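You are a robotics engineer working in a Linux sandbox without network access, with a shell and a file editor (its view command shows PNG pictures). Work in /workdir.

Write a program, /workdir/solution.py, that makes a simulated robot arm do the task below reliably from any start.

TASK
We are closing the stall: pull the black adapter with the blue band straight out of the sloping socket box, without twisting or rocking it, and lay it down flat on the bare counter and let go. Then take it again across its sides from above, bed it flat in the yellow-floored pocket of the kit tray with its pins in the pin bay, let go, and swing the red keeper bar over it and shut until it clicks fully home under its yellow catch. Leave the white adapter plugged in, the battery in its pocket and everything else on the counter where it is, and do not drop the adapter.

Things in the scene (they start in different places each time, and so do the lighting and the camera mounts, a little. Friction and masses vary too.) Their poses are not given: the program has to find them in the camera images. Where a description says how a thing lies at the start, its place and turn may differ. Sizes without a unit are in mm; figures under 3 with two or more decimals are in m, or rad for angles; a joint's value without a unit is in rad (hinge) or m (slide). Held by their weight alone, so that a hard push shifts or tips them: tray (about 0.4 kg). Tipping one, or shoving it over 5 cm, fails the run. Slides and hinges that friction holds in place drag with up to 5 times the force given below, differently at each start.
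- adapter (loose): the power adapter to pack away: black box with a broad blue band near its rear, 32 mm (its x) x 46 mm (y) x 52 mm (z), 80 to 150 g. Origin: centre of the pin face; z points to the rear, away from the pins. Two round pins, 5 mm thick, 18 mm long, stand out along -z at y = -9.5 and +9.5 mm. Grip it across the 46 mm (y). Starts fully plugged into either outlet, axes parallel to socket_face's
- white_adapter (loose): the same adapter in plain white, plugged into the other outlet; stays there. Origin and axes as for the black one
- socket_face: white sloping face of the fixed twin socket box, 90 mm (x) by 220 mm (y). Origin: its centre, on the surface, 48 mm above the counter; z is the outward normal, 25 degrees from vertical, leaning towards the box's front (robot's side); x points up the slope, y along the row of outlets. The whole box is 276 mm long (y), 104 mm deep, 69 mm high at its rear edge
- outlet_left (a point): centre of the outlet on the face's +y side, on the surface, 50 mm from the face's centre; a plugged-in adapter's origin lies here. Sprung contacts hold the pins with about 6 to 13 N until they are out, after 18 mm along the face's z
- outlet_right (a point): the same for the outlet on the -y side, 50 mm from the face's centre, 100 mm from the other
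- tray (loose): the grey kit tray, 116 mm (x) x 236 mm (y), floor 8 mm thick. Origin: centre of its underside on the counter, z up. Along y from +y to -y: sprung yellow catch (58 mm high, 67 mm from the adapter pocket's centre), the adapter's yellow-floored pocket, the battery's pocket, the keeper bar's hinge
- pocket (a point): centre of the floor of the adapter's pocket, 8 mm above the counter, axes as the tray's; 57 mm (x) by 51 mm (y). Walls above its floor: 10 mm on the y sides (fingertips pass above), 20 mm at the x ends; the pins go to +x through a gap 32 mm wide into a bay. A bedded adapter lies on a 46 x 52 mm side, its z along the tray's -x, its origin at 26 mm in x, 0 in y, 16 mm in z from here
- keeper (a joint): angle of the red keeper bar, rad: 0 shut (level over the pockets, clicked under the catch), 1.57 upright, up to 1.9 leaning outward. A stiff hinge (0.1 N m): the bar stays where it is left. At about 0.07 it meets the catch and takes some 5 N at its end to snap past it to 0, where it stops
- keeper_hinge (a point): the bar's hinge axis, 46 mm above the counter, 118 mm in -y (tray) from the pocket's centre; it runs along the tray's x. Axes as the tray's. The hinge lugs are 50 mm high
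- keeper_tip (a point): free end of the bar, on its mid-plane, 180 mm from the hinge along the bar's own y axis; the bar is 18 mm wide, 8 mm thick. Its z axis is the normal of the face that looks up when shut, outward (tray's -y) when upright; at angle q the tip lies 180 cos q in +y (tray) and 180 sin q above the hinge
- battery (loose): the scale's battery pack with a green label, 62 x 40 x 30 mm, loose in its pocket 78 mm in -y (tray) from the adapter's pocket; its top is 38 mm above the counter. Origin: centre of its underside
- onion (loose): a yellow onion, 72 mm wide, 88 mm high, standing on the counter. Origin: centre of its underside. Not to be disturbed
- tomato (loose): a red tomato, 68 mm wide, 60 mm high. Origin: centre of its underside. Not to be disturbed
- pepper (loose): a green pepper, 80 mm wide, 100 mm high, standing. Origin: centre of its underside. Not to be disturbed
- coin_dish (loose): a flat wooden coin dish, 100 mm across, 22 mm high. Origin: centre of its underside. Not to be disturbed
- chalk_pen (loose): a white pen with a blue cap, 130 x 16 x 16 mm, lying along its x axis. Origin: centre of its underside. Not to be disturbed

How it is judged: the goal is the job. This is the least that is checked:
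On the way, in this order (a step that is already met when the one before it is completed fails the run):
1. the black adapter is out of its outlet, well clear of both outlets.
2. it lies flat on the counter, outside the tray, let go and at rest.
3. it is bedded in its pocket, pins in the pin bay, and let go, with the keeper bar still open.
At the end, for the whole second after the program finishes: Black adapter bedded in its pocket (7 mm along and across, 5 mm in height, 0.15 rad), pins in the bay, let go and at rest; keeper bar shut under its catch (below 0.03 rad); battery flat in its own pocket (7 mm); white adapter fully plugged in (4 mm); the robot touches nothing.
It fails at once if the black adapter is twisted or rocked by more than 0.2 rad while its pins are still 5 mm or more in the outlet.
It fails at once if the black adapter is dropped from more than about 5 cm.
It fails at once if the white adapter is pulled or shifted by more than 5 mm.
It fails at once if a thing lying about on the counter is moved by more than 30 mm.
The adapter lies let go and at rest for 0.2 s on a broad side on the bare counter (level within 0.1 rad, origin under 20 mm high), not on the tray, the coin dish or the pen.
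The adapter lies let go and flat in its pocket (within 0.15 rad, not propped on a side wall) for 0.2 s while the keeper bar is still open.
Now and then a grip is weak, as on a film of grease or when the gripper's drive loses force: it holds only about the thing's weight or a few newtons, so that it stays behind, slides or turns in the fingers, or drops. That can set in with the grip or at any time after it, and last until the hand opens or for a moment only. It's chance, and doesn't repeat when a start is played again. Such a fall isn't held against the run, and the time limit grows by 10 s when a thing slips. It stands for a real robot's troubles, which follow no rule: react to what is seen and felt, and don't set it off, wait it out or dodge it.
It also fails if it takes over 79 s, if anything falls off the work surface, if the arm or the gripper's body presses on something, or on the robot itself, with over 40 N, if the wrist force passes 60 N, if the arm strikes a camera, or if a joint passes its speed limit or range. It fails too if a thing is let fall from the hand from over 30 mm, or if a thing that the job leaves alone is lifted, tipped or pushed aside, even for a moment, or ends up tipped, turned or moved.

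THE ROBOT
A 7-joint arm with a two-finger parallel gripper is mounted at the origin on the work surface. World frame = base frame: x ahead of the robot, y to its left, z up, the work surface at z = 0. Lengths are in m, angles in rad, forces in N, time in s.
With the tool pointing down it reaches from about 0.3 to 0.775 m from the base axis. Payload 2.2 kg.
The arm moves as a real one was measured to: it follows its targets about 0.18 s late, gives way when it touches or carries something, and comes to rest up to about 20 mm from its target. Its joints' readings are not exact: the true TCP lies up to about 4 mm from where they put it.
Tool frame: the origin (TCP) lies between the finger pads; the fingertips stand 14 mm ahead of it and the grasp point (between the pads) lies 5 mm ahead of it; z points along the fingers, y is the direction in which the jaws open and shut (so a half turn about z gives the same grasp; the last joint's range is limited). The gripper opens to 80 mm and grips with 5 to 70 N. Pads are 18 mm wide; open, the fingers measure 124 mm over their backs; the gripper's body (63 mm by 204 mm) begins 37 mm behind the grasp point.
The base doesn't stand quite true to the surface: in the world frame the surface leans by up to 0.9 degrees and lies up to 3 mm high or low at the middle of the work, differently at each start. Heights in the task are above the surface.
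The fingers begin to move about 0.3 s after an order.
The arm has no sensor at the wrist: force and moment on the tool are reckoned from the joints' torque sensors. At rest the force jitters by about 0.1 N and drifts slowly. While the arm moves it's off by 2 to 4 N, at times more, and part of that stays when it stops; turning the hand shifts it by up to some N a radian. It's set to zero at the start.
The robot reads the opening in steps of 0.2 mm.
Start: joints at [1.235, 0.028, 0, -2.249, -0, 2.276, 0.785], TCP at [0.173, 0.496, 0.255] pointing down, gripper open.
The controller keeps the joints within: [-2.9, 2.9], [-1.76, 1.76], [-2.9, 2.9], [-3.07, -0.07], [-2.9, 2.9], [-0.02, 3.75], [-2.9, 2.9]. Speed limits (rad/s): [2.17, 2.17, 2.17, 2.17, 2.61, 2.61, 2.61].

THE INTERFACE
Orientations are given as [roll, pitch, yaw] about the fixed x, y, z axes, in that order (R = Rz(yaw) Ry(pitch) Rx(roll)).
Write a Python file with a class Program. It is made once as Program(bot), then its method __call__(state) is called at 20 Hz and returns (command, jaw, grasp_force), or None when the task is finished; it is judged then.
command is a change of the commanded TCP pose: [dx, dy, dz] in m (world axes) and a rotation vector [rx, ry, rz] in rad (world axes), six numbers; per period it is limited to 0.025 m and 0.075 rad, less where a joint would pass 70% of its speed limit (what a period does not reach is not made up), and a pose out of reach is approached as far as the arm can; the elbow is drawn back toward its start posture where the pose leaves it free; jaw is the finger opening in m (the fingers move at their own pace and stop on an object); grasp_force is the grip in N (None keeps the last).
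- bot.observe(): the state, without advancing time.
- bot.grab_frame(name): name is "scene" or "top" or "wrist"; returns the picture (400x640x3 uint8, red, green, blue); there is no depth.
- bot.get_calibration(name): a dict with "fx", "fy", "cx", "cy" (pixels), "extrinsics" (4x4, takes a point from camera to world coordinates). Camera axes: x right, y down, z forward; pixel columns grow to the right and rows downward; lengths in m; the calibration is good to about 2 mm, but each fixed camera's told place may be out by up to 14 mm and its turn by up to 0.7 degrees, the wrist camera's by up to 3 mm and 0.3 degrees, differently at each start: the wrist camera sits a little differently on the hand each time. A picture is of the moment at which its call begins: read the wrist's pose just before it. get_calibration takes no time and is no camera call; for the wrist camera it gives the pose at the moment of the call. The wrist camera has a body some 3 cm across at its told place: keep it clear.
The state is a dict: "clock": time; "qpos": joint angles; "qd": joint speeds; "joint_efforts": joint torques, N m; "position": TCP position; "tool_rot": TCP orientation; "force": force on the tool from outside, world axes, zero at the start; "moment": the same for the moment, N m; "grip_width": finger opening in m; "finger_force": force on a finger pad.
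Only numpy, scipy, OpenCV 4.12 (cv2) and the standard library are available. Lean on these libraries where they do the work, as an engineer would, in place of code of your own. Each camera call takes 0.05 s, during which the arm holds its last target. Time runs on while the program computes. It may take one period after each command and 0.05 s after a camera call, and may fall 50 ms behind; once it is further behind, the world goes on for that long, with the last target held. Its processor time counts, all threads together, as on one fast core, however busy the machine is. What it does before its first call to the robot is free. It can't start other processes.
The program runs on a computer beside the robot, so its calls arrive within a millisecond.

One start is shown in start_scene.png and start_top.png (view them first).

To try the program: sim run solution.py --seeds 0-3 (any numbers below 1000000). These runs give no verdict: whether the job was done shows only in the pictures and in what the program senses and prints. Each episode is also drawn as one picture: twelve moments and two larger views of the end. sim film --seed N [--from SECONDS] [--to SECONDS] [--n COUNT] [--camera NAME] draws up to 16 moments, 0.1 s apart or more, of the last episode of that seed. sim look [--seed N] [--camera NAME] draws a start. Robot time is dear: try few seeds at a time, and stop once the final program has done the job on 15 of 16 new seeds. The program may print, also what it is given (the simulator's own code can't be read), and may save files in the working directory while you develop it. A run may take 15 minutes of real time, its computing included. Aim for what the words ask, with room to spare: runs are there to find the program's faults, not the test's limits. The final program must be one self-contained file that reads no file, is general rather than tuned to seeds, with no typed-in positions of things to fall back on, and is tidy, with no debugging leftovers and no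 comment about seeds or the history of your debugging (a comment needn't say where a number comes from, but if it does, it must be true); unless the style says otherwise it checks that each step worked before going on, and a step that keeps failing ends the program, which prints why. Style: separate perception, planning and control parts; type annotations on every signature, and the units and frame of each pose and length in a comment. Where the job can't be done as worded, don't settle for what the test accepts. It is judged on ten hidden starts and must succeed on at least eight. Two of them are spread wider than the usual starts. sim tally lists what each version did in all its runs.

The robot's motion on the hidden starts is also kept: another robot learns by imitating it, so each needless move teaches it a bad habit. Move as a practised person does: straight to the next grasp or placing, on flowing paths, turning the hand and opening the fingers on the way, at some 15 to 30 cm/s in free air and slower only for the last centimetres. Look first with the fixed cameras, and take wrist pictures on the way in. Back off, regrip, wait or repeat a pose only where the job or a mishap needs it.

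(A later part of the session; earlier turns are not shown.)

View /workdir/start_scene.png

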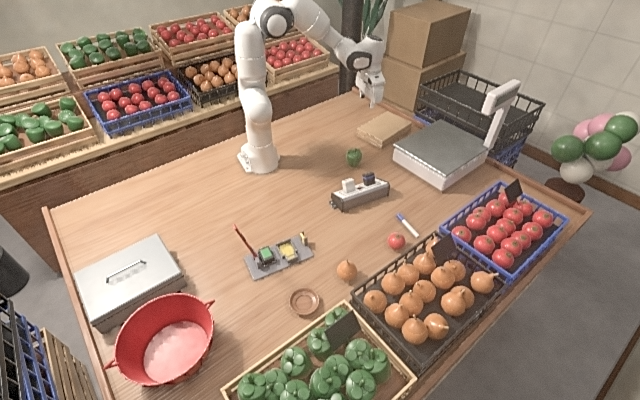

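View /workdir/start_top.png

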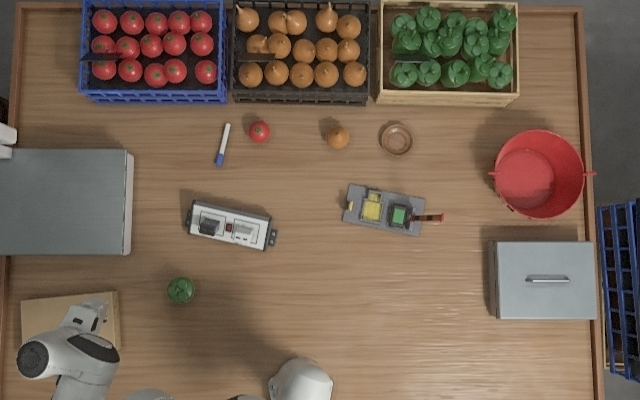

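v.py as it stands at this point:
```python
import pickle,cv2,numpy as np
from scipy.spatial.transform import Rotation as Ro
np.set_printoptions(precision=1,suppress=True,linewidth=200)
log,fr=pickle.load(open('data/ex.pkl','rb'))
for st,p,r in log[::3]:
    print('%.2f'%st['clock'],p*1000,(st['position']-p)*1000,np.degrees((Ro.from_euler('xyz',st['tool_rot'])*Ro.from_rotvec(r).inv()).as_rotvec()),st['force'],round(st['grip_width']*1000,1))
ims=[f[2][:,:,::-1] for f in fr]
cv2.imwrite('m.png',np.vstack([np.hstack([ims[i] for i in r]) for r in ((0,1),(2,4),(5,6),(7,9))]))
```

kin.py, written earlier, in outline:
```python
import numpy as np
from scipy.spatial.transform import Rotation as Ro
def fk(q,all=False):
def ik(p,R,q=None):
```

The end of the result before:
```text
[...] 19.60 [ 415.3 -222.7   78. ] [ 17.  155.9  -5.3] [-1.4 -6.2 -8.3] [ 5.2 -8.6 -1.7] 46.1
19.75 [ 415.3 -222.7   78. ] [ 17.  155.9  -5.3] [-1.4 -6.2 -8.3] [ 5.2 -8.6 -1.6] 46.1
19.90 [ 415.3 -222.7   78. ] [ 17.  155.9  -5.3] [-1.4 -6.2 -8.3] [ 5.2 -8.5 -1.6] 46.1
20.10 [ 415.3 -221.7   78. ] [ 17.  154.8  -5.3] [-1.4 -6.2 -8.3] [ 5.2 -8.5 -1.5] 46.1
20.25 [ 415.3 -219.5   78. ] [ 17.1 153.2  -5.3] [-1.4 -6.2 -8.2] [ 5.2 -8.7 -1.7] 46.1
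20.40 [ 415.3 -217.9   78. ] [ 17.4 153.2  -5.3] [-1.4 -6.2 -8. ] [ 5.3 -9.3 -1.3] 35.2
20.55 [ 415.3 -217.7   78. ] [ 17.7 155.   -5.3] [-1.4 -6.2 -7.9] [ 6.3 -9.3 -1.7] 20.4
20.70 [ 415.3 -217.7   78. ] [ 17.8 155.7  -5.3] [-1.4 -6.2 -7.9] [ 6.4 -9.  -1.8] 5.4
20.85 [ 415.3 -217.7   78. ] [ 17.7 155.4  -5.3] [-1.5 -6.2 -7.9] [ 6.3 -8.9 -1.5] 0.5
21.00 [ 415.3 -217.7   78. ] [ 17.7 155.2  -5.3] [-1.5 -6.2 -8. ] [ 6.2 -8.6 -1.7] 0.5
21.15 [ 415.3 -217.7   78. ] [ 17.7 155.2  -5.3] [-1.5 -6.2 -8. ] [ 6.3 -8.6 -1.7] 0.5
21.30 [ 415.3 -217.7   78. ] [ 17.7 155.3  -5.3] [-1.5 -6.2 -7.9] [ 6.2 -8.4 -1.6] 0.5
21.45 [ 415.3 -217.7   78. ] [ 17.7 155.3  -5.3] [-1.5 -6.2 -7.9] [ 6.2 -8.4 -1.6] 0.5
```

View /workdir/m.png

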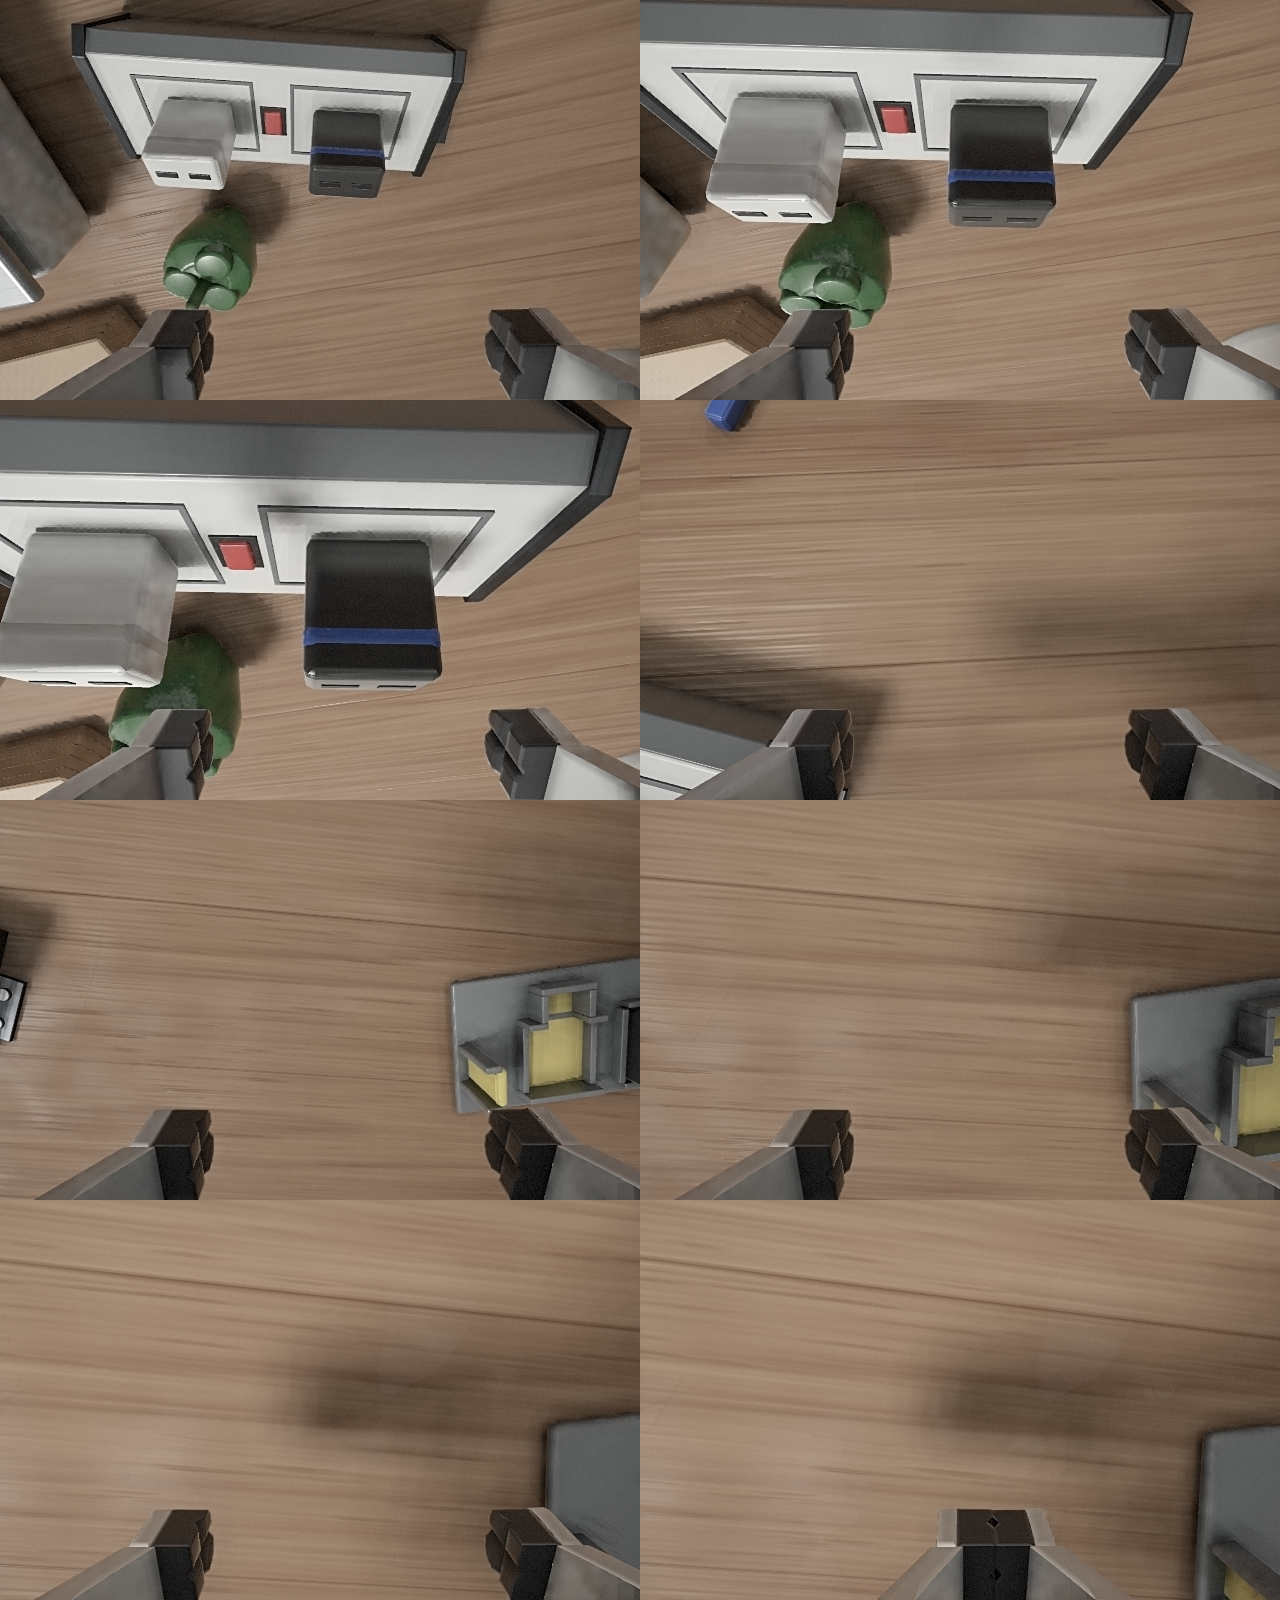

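```bash
cd /workdir; cat > v.py <<'E'
import pickle,cv2,numpy as np
np.set_printoptions(precision=2,suppress=True,linewidth=200)
log,fr=pickle.load(open('data/ex.pkl','rb'))
for st,p,r in log[::3]:
    if st['clock']<2.5 or 8<st['clock']<13.6: print('%.2f'%st['clock'],st['qpos'],st['qd'])
ims=[f[2][:,:,::-1] for f in fr]
cv2.imwrite('m.png',cv2.resize(ims[5][150:330,430:640],None,fx=6,fy=6,interpolation=cv2.INTER_CUBIC))
E
python3 v.py
```

View /workdir/m.png

View /workdir/pics/film_18_0.png

```text
0.00 [ 1.23  0.03  0.   -2.25  0.    2.28  0.79] [-0. -0. -0. -0.  0.  0.  0.]
0.15 [ 1.23  0.03  0.   -2.25  0.    2.28  0.79] [ 0.  0. -0. -0.  0. -0.  0.]
0.30 [ 1.23  0.03 -0.   -2.25  0.    2.28  0.79] [-0.02 -0.   -0.07 -0.02  0.   -0.    0.09]
0.45 [ 1.22  0.03 -0.02 -2.26  0.    2.28  0.81] [-0.12 -0.   -0.12 -0.05  0.01 -0.    0.24]
0.60 [ 1.2   0.03 -0.04 -2.26  0.01  2.28  0.86] [-0.2  -0.03 -0.16 -0.08  0.08  0.    0.31]
0.75 [ 1.17  0.02 -0.07 -2.28  0.02  2.27  0.91] [-0.26 -0.08 -0.2  -0.11  0.1  -0.06  0.39]
0.90 [ 1.12  0.01 -0.1  -2.29  0.04  2.26  0.97] [-0.31 -0.09 -0.22 -0.08  0.1  -0.11  0.44]
1.05 [ 1.08 -0.   -0.13 -2.3   0.05  2.24  1.04] [-0.34 -0.05 -0.23 -0.03  0.11 -0.12  0.47]
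1.20 [ 1.02 -0.01 -0.17 -2.31  0.07  2.22  1.11] [-0.36 -0.   -0.22 -0.    0.12 -0.11  0.47]
1.35 [ 0.97 -0.01 -0.2  -2.31  0.09  2.21  1.18] [-0.36  0.   -0.21 -0.    0.12 -0.09  0.46]
1.50 [ 0.92 -0.01 -0.23 -2.3   0.1   2.2   1.25] [-0.34 -0.   -0.17  0.04  0.12 -0.11  0.44]
1.65 [ 0.87 -0.   -0.25 -2.29  0.12  2.18  1.31] [-0.31  0.06 -0.13  0.13  0.12 -0.12  0.39]
1.80 [ 0.83  0.01 -0.27 -2.27  0.14  2.16  1.36] [-0.26  0.13 -0.07  0.16  0.1  -0.1   0.32]
1.95 [ 0.79  0.03 -0.27 -2.24  0.15  2.15  1.4 ] [-0.2   0.13 -0.01  0.14  0.07 -0.06  0.22]
2.10 [ 0.77  0.05 -0.27 -2.23  0.16  2.14  1.43] [-0.09  0.08  0.    0.08  0.03 -0.03  0.09]
2.25 [ 0.76  0.06 -0.27 -2.22  0.16  2.14  1.43] [-0.06  0.02  0.06  0.02 -0.   -0.01  0.05]
2.40 [ 0.75  0.06 -0.26 -2.22  0.16  2.14  1.44] [-0.07 -0.    0.09  0.   -0.   -0.    0.03]
8.10 [ 0.49  0.07  0.03 -2.25  0.06  2.27  1.54] [ 0.08 -0.39 -0.   -0.18 -0.38  0.12  0.33]
8.30 [ 0.5   0.02  0.03 -2.28  0.02  2.28  1.57] [ 0.01 -0.12 -0.   -0.09 -0.07  0.04  0.05]
8.45 [ 0.5   0.02  0.03 -2.29  0.01  2.3   1.58] [ 0.    0.   -0.01 -0.1  -0.08  0.17  0.  ]
8.60 [ 0.5   0.02  0.03 -2.31 -0.01  2.34  1.58] [-0.    0.   -0.08 -0.21 -0.2   0.37  0.  ]
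8.75 [ 0.49  0.02  0.02 -2.35 -0.05  2.41  1.58] [-0.07 -0.02 -0.09 -0.33 -0.33  0.57  0.  ]
8.90 [ 0.48  0.01 -0.   -2.41 -0.11  2.51  1.58] [-0.14 -0.02 -0.12 -0.43 -0.47  0.74  0.  ]
9.05 [ 0.45  0.01 -0.02 -2.48 -0.19  2.63  1.58] [-0.22 -0.   -0.15 -0.47 -0.69  0.89  0.06]
9.20 [ 0.41  0.01 -0.05 -2.55 -0.33  2.77  1.61] [-0.32  0.   -0.2  -0.47 -1.19  0.95  0.45]
9.35 [ 0.36  0.02 -0.09 -2.61 -0.56  2.9   1.72] [-0.31  0.11 -0.32 -0.27 -1.77  0.81  1.01]
9.50 [ 0.33  0.04 -0.14 -2.62 -0.83  3.    1.9 ] [-0.11  0.18 -0.39  0.   -1.82  0.5   1.28]
9.65 [ 0.32  0.06 -0.2  -2.62 -1.1   3.06  2.1 ] [ 0.    0.15 -0.36  0.12 -1.82  0.3   1.44]
9.80 [ 0.32  0.09 -0.25 -2.59 -1.38  3.09  2.33] [ 0.    0.17 -0.26  0.28 -1.82  0.17  1.57]
9.95 [ 0.32  0.12 -0.27 -2.54 -1.65  3.11  2.57] [-0.    0.18 -0.09  0.34 -1.82  0.05  1.7 ]
10.10 [ 0.27  0.14 -0.23 -2.49 -1.89  3.11  2.8 ] [-0.9   0.16  0.89  0.24 -1.02 -0.    0.94]
10.25 [ 0.09  0.16 -0.05 -2.47 -1.97  3.1   2.85] [-1.37  0.11  1.3   0.06 -0.23 -0.14  0.04]
10.40 [-0.05  0.17  0.08 -2.47 -1.99  3.09  2.85] [-0.5   0.03  0.44  0.01 -0.04 -0.02 -0.  ]
10.55 [-0.09  0.17  0.12 -2.47 -1.99  3.08  2.85] [-0.12  0.    0.16  0.01 -0.   -0.03  0.  ]
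10.70 [-0.11  0.17  0.14 -2.47 -1.99  3.08  2.85] [-0.07  0.    0.1  -0.   -0.   -0.03  0.  ]
10.85 [-0.12  0.17  0.15 -2.47 -1.99  3.08  2.85] [-0.08  0.    0.08  0.   -0.   -0.01  0.  ]
11.00 [-0.13  0.17  0.17 -2.47 -1.99  3.08  2.85] [-0.08 -0.    0.07 -0.    0.   -0.01 -0.  ]
11.15 [-0.14  0.17  0.18 -2.47 -1.99  3.07  2.85] [-0.07 -0.    0.07  0.   -0.   -0.01 -0.  ]
11.35 [-0.15  0.17  0.19 -2.47 -1.99  3.07  2.85] [-0.04  0.    0.04 -0.   -0.   -0.   -0.  ]
11.50 [-0.16  0.17  0.19 -2.47 -1.99  3.07  2.85] [-0.05 -0.    0.    0.    0.13  0.   -0.16]
11.65 [-0.17  0.17  0.18 -2.47 -1.89  3.08  2.74] [-0.03 -0.   -0.18 -0.09  1.16  0.16 -1.36]
11.80 [-0.17  0.17  0.15 -2.5  -1.68  3.11  2.49] [-0.1  -0.08 -0.16 -0.26  1.58  0.18 -1.84]
11.95 [-0.19  0.15  0.14 -2.54 -1.43  3.13  2.21] [-0.14 -0.18  0.   -0.35  1.72  0.1  -1.87]
12.10 [-0.22  0.12  0.16 -2.6  -1.16  3.14  1.93] [-0.21 -0.23  0.25 -0.35  1.82 -0.   -1.81]
12.25 [-0.25  0.09  0.21 -2.65 -0.89  3.14  1.67] [-0.17 -0.22  0.33 -0.29  1.84 -0.   -1.71]
12.40 [-0.26  0.05  0.25 -2.68 -0.61  3.13  1.42] [-0.03 -0.2   0.22 -0.21  1.84 -0.1  -1.68]
12.55 [-0.26  0.02  0.27 -2.71 -0.34  3.1   1.16] [ 0.11 -0.25 -0.01 -0.08  1.8  -0.43 -1.77]
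12.70 [-0.24 -0.03  0.25 -2.71 -0.11  3.    0.91] [ 0.2  -0.39 -0.33  0.    1.03 -0.81 -1.33]
12.85 [-0.22 -0.09  0.2  -2.71 -0.03  2.87  0.77] [ 0.03 -0.39 -0.35  0.07  0.21 -0.84 -0.67]
13.00 [-0.22 -0.14  0.15 -2.69 -0.02  2.76  0.69] [ 0.   -0.25 -0.28  0.13 -0.   -0.69 -0.4 ]
13.15 [-0.22 -0.16  0.11 -2.67 -0.02  2.67  0.64] [ 0.   -0.11 -0.18  0.13  0.   -0.46 -0.26]
13.30 [-0.22 -0.17  0.09 -2.65 -0.02  2.62  0.61] [ 0.   -0.03 -0.09  0.08 -0.   -0.21 -0.13]
13.45 [-0.22 -0.17  0.09 -2.65 -0.02  2.6   0.6 ] [-0.   -0.   -0.01  0.01  0.   -0.02 -0.02]
```

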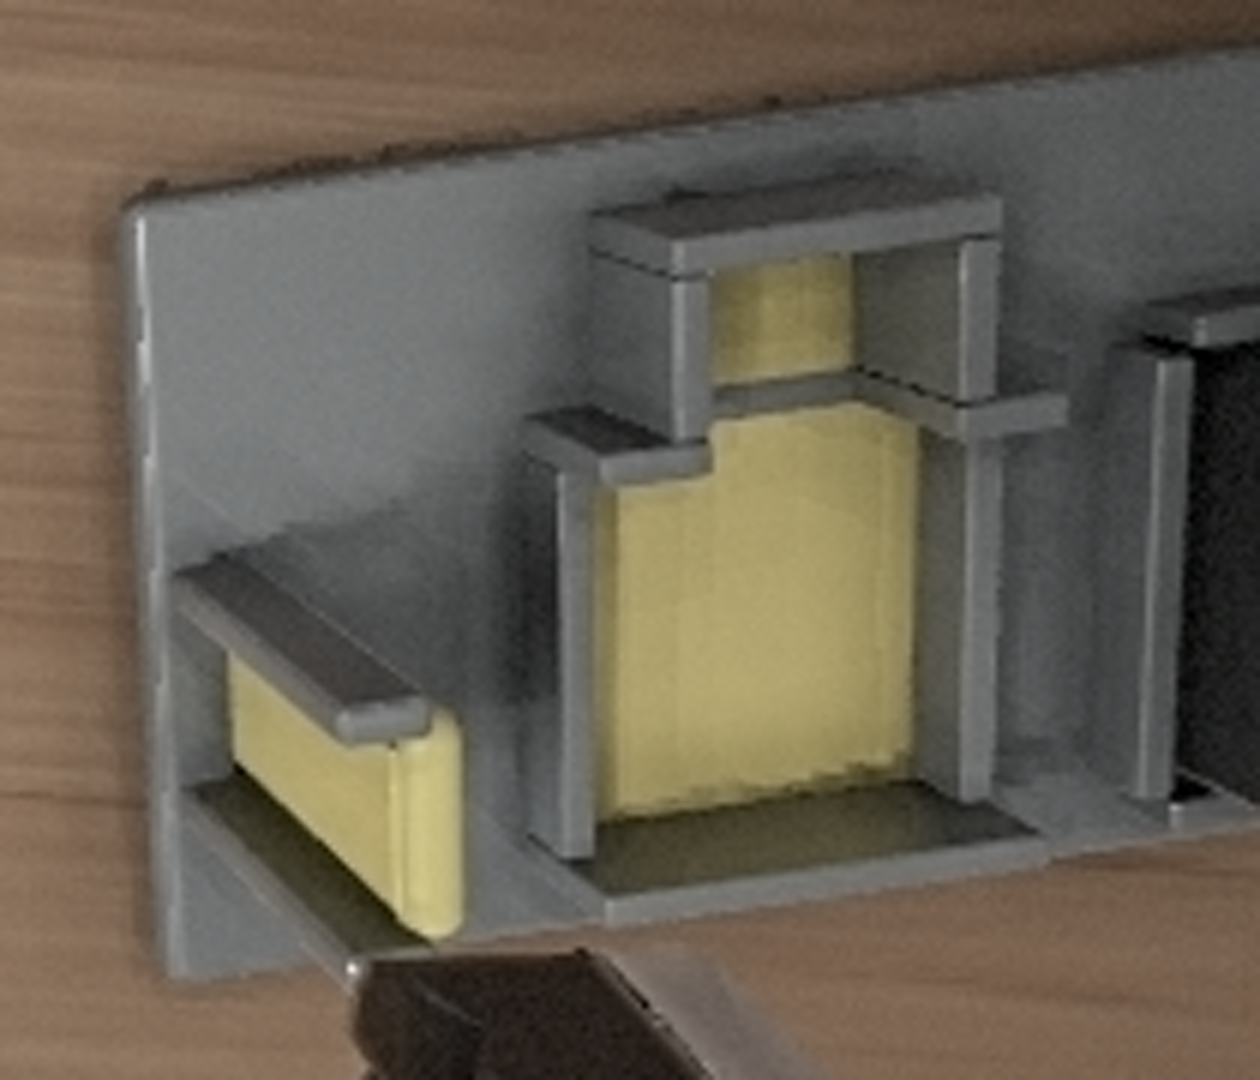

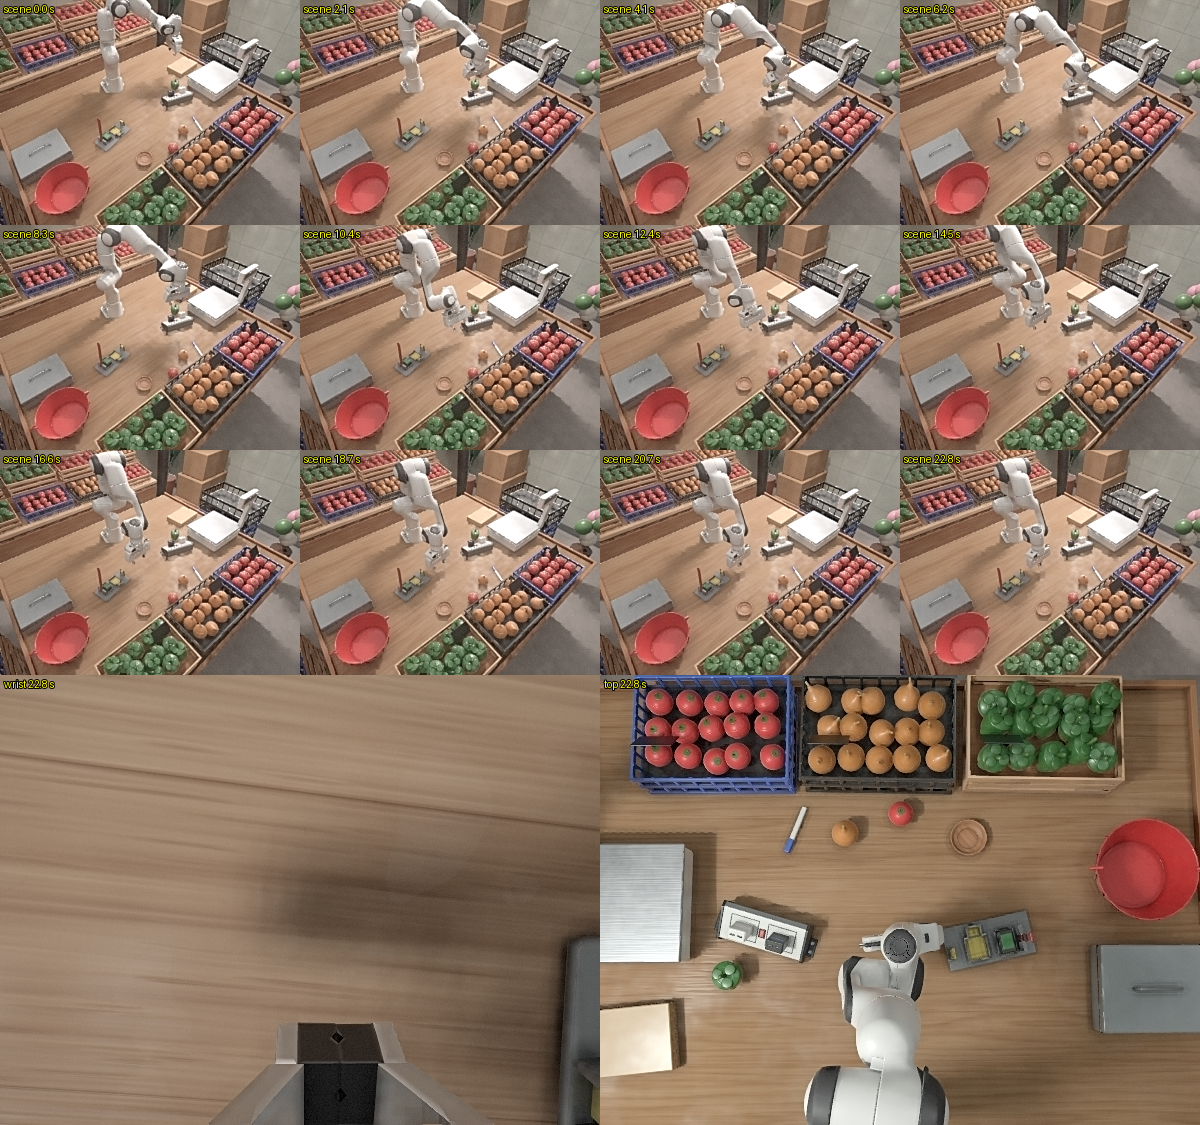

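```bash
cd /workdir; sed -i 's/.107+.1034/.107+.0986/' kin.py; cat > emu.py <<'E'
import pickle,numpy as np
from kin import *
LO=np.array([-2.9,-1.76,-2.9,-3.07,-2.9,-.02,-2.9]);HI=np.array([2.9,1.76,2.9,-.07,2.9,3.75,2.9]);V=np.array([2.17]*4+[2.61]*3)*.7*.05
def jac(q):
    T,Ts=fk(q,True)
    return T,np.array([np.r_[np.cross(t[:3,2],T[:3,3]-t[:3,3]),t[:3,2]] for t in Ts]).T
def step(q,c,k,mask,lam=1e-4):
    T=fk(q);p=T[:3,3]+c[:3];R=Ro.from_rotvec(c[3:]).as_matrix()@T[:3,:3];q0=q.copy()
    for i in range(3):
        T,J=jac(q);e=np.r_[p-T[:3,3],Ro.from_matrix(R@T[:3,:3].T).as_rotvec()]
        Ji=J.T@np.linalg.inv(J@J.T+lam*np.eye(6));d=Ji@e
        if i==0:d+=(np.eye(7)-np.linalg.pinv(J)@J)@(k*(Q0-q)*mask)
        q=np.clip(q+d,LO+.05,HI-.05)
    d=q-q0;s=max(1,(np.abs(d)/V).max());return q0+d/s
if __name__=='__main__':
    np.set_printoptions(precision=2,suppress=True,linewidth=200)
    log,fr=pickle.load(open('data/ex.pkl','rb'))
    for st,_,_ in log[38:62:2]+log[-100::20]: print(st['clock'],st['qpos'].round(3))
    for mask in ([0,0,1,0,0,0,0],[1]*7,[0,1,1,1,1,1,0],[0,1,1,1,1,1,1],[0,0,1,0,1,0,0],[0,1,1,1,0,0,0]):
      for k in (.02,.05,.1,.2):
        q=log[0][0]['qpos'].copy();Q=[]
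        for a,b in zip(log[:-1],log[1:]):
            c=np.r_[b[1]-a[1],(Ro.from_rotvec(b[2])*Ro.from_rotvec(a[2]).inv()).as_rotvec()]
            q=step(q,c,k,np.array(mask));Q.append(q)
        Q=np.array(Q);M=np.array([l[0]['qpos'] for l in log])
        E=Q[:-3]-M[4:]
        print(mask,k,np.sqrt((E[:150]**2).mean()).round(3),np.sqrt((E**2).mean(0)))
E
python3 emu.py
```

```text
1.9 [ 0.8   0.03 -0.27 -2.25  0.15  2.15  1.39]
2.0 [ 0.78  0.04 -0.27 -2.24  0.15  2.15  1.41]
2.1 [ 0.77  0.05 -0.27 -2.23  0.16  2.14  1.43]
2.2 [ 0.77  0.05 -0.27 -2.22  0.16  2.14  1.43]
2.3 [ 0.76  0.06 -0.27 -2.22  0.16  2.14  1.44]
2.4 [ 0.75  0.06 -0.26 -2.22  0.16  2.14  1.44]
2.5 [ 0.74  0.06 -0.25 -2.22  0.16  2.14  1.44]
2.6 [ 0.74  0.06 -0.24 -2.22  0.16  2.14  1.44]
2.7 [ 0.73  0.06 -0.23 -2.22  0.16  2.14  1.44]
2.8 [ 0.72  0.06 -0.23 -2.22  0.16  2.14  1.44]
2.9 [ 0.71  0.06 -0.22 -2.22  0.16  2.14  1.44]
3.0 [ 0.7   0.06 -0.21 -2.22  0.16  2.14  1.44]
16.4 [-0.2   0.06  0.03 -2.67 -0.04  2.83  0.6 ]
17.4 [-0.17  0.22  0.   -2.67 -0.07  3.    0.6 ]
18.45 [-0.16  0.24 -0.01 -2.66 -0.07  3.01  0.6 ]
19.45 [-0.14  0.24 -0.02 -2.66 -0.07  3.01  0.6 ]
20.5 [-0.12  0.24 -0.03 -2.66 -0.07  3.01  0.6 ]
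[0, 0, 1, 0, 0, 0, 0] 0.02 0.052 [0.18 0.03 0.18 0.03 0.11 0.06 0.19]
[0, 0, 1, 0, 0, 0, 0] 0.05 0.03 [0.12 0.04 0.12 0.03 0.08 0.07 0.15]
[0, 0, 1, 0, 0, 0, 0] 0.1 0.049 [0.11 0.04 0.11 0.03 0.07 0.08 0.14]
[0, 0, 1, 0, 0, 0, 0] 0.2 0.065 [0.11 0.04 0.11 0.03 0.07 0.08 0.13]
[1, 1, 1, 1, 1, 1, 1] 0.02 0.134 [0.4  0.03 0.38 0.03 0.21 0.05 0.27]
[1, 1, 1, 1, 1, 1, 1] 0.05 0.133 [0.43 0.03 0.42 0.03 0.2  0.06 0.24]
[1, 1, 1, 1, 1, 1, 1] 0.1 0.133 [0.45 0.04 0.45 0.04 0.19 0.09 0.2 ]
[1, 1, 1, 1, 1, 1, 1] 0.2 0.133 [0.54 0.06 0.58 0.12 0.63 0.27 0.56]
[0, 1, 1, 1, 1, 1, 0] 0.02 0.036 [0.08 0.04 0.08 0.03 0.06 0.06 0.16]
[0, 1, 1, 1, 1, 1, 0] 0.05 0.037 [0.04 0.04 0.04 0.03 0.05 0.07 0.13]
[0, 1, 1, 1, 1, 1, 0] 0.1 0.064 [0.09 0.04 0.08 0.02 0.05 0.07 0.12]
[0, 1, 1, 1, 1, 1, 0] 0.2 0.082 [0.12 0.04 0.11 0.02 0.04 0.05 0.1 ]
[0, 1, 1, 1, 1, 1, 1] 0.02 0.05 [0.07 0.03 0.07 0.03 0.07 0.06 0.13]
[0, 1, 1, 1, 1, 1, 1] 0.05 0.028 [0.1  0.04 0.1  0.03 0.07 0.07 0.1 ]
[0, 1, 1, 1, 1, 1, 1] 0.1 0.046 [0.16 0.04 0.15 0.03 0.05 0.06 0.08]
[0, 1, 1, 1, 1, 1, 1] 0.2 0.061 [0.18 0.03 0.17 0.03 0.05 0.03 0.06]
[0, 0, 1, 0, 1, 0, 0] 0.02 0.04 [0.1  0.03 0.1  0.03 0.07 0.06 0.16]
[0, 0, 1, 0, 1, 0, 0] 0.05 0.034 [0.04 0.04 0.04 0.03 0.06 0.07 0.14]
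[0, 0, 1, 0, 1, 0, 0] 0.1 0.062 [0.08 0.04 0.07 0.03 0.05 0.07 0.13]
[0, 0, 1, 0, 1, 0, 0] 0.2 0.079 [0.1  0.03 0.1  0.02 0.05 0.05 0.11]
[0, 1, 1, 1, 0, 0, 0] 0.02 0.05 [0.18 0.03 0.18 0.03 0.11 0.06 0.19]
[0, 1, 1, 1, 0, 0, 0] 0.05 0.029 [0.12 0.04 0.12 0.03 0.08 0.07 0.15]
[0, 1, 1, 1, 0, 0, 0] 0.1 0.05 [0.11 0.04 0.11 0.03 0.07 0.08 0.14]
[0, 1, 1, 1, 0, 0, 0] 0.2 0.066 [0.11 0.04 0.11 0.03 0.07 0.08 0.13]
```

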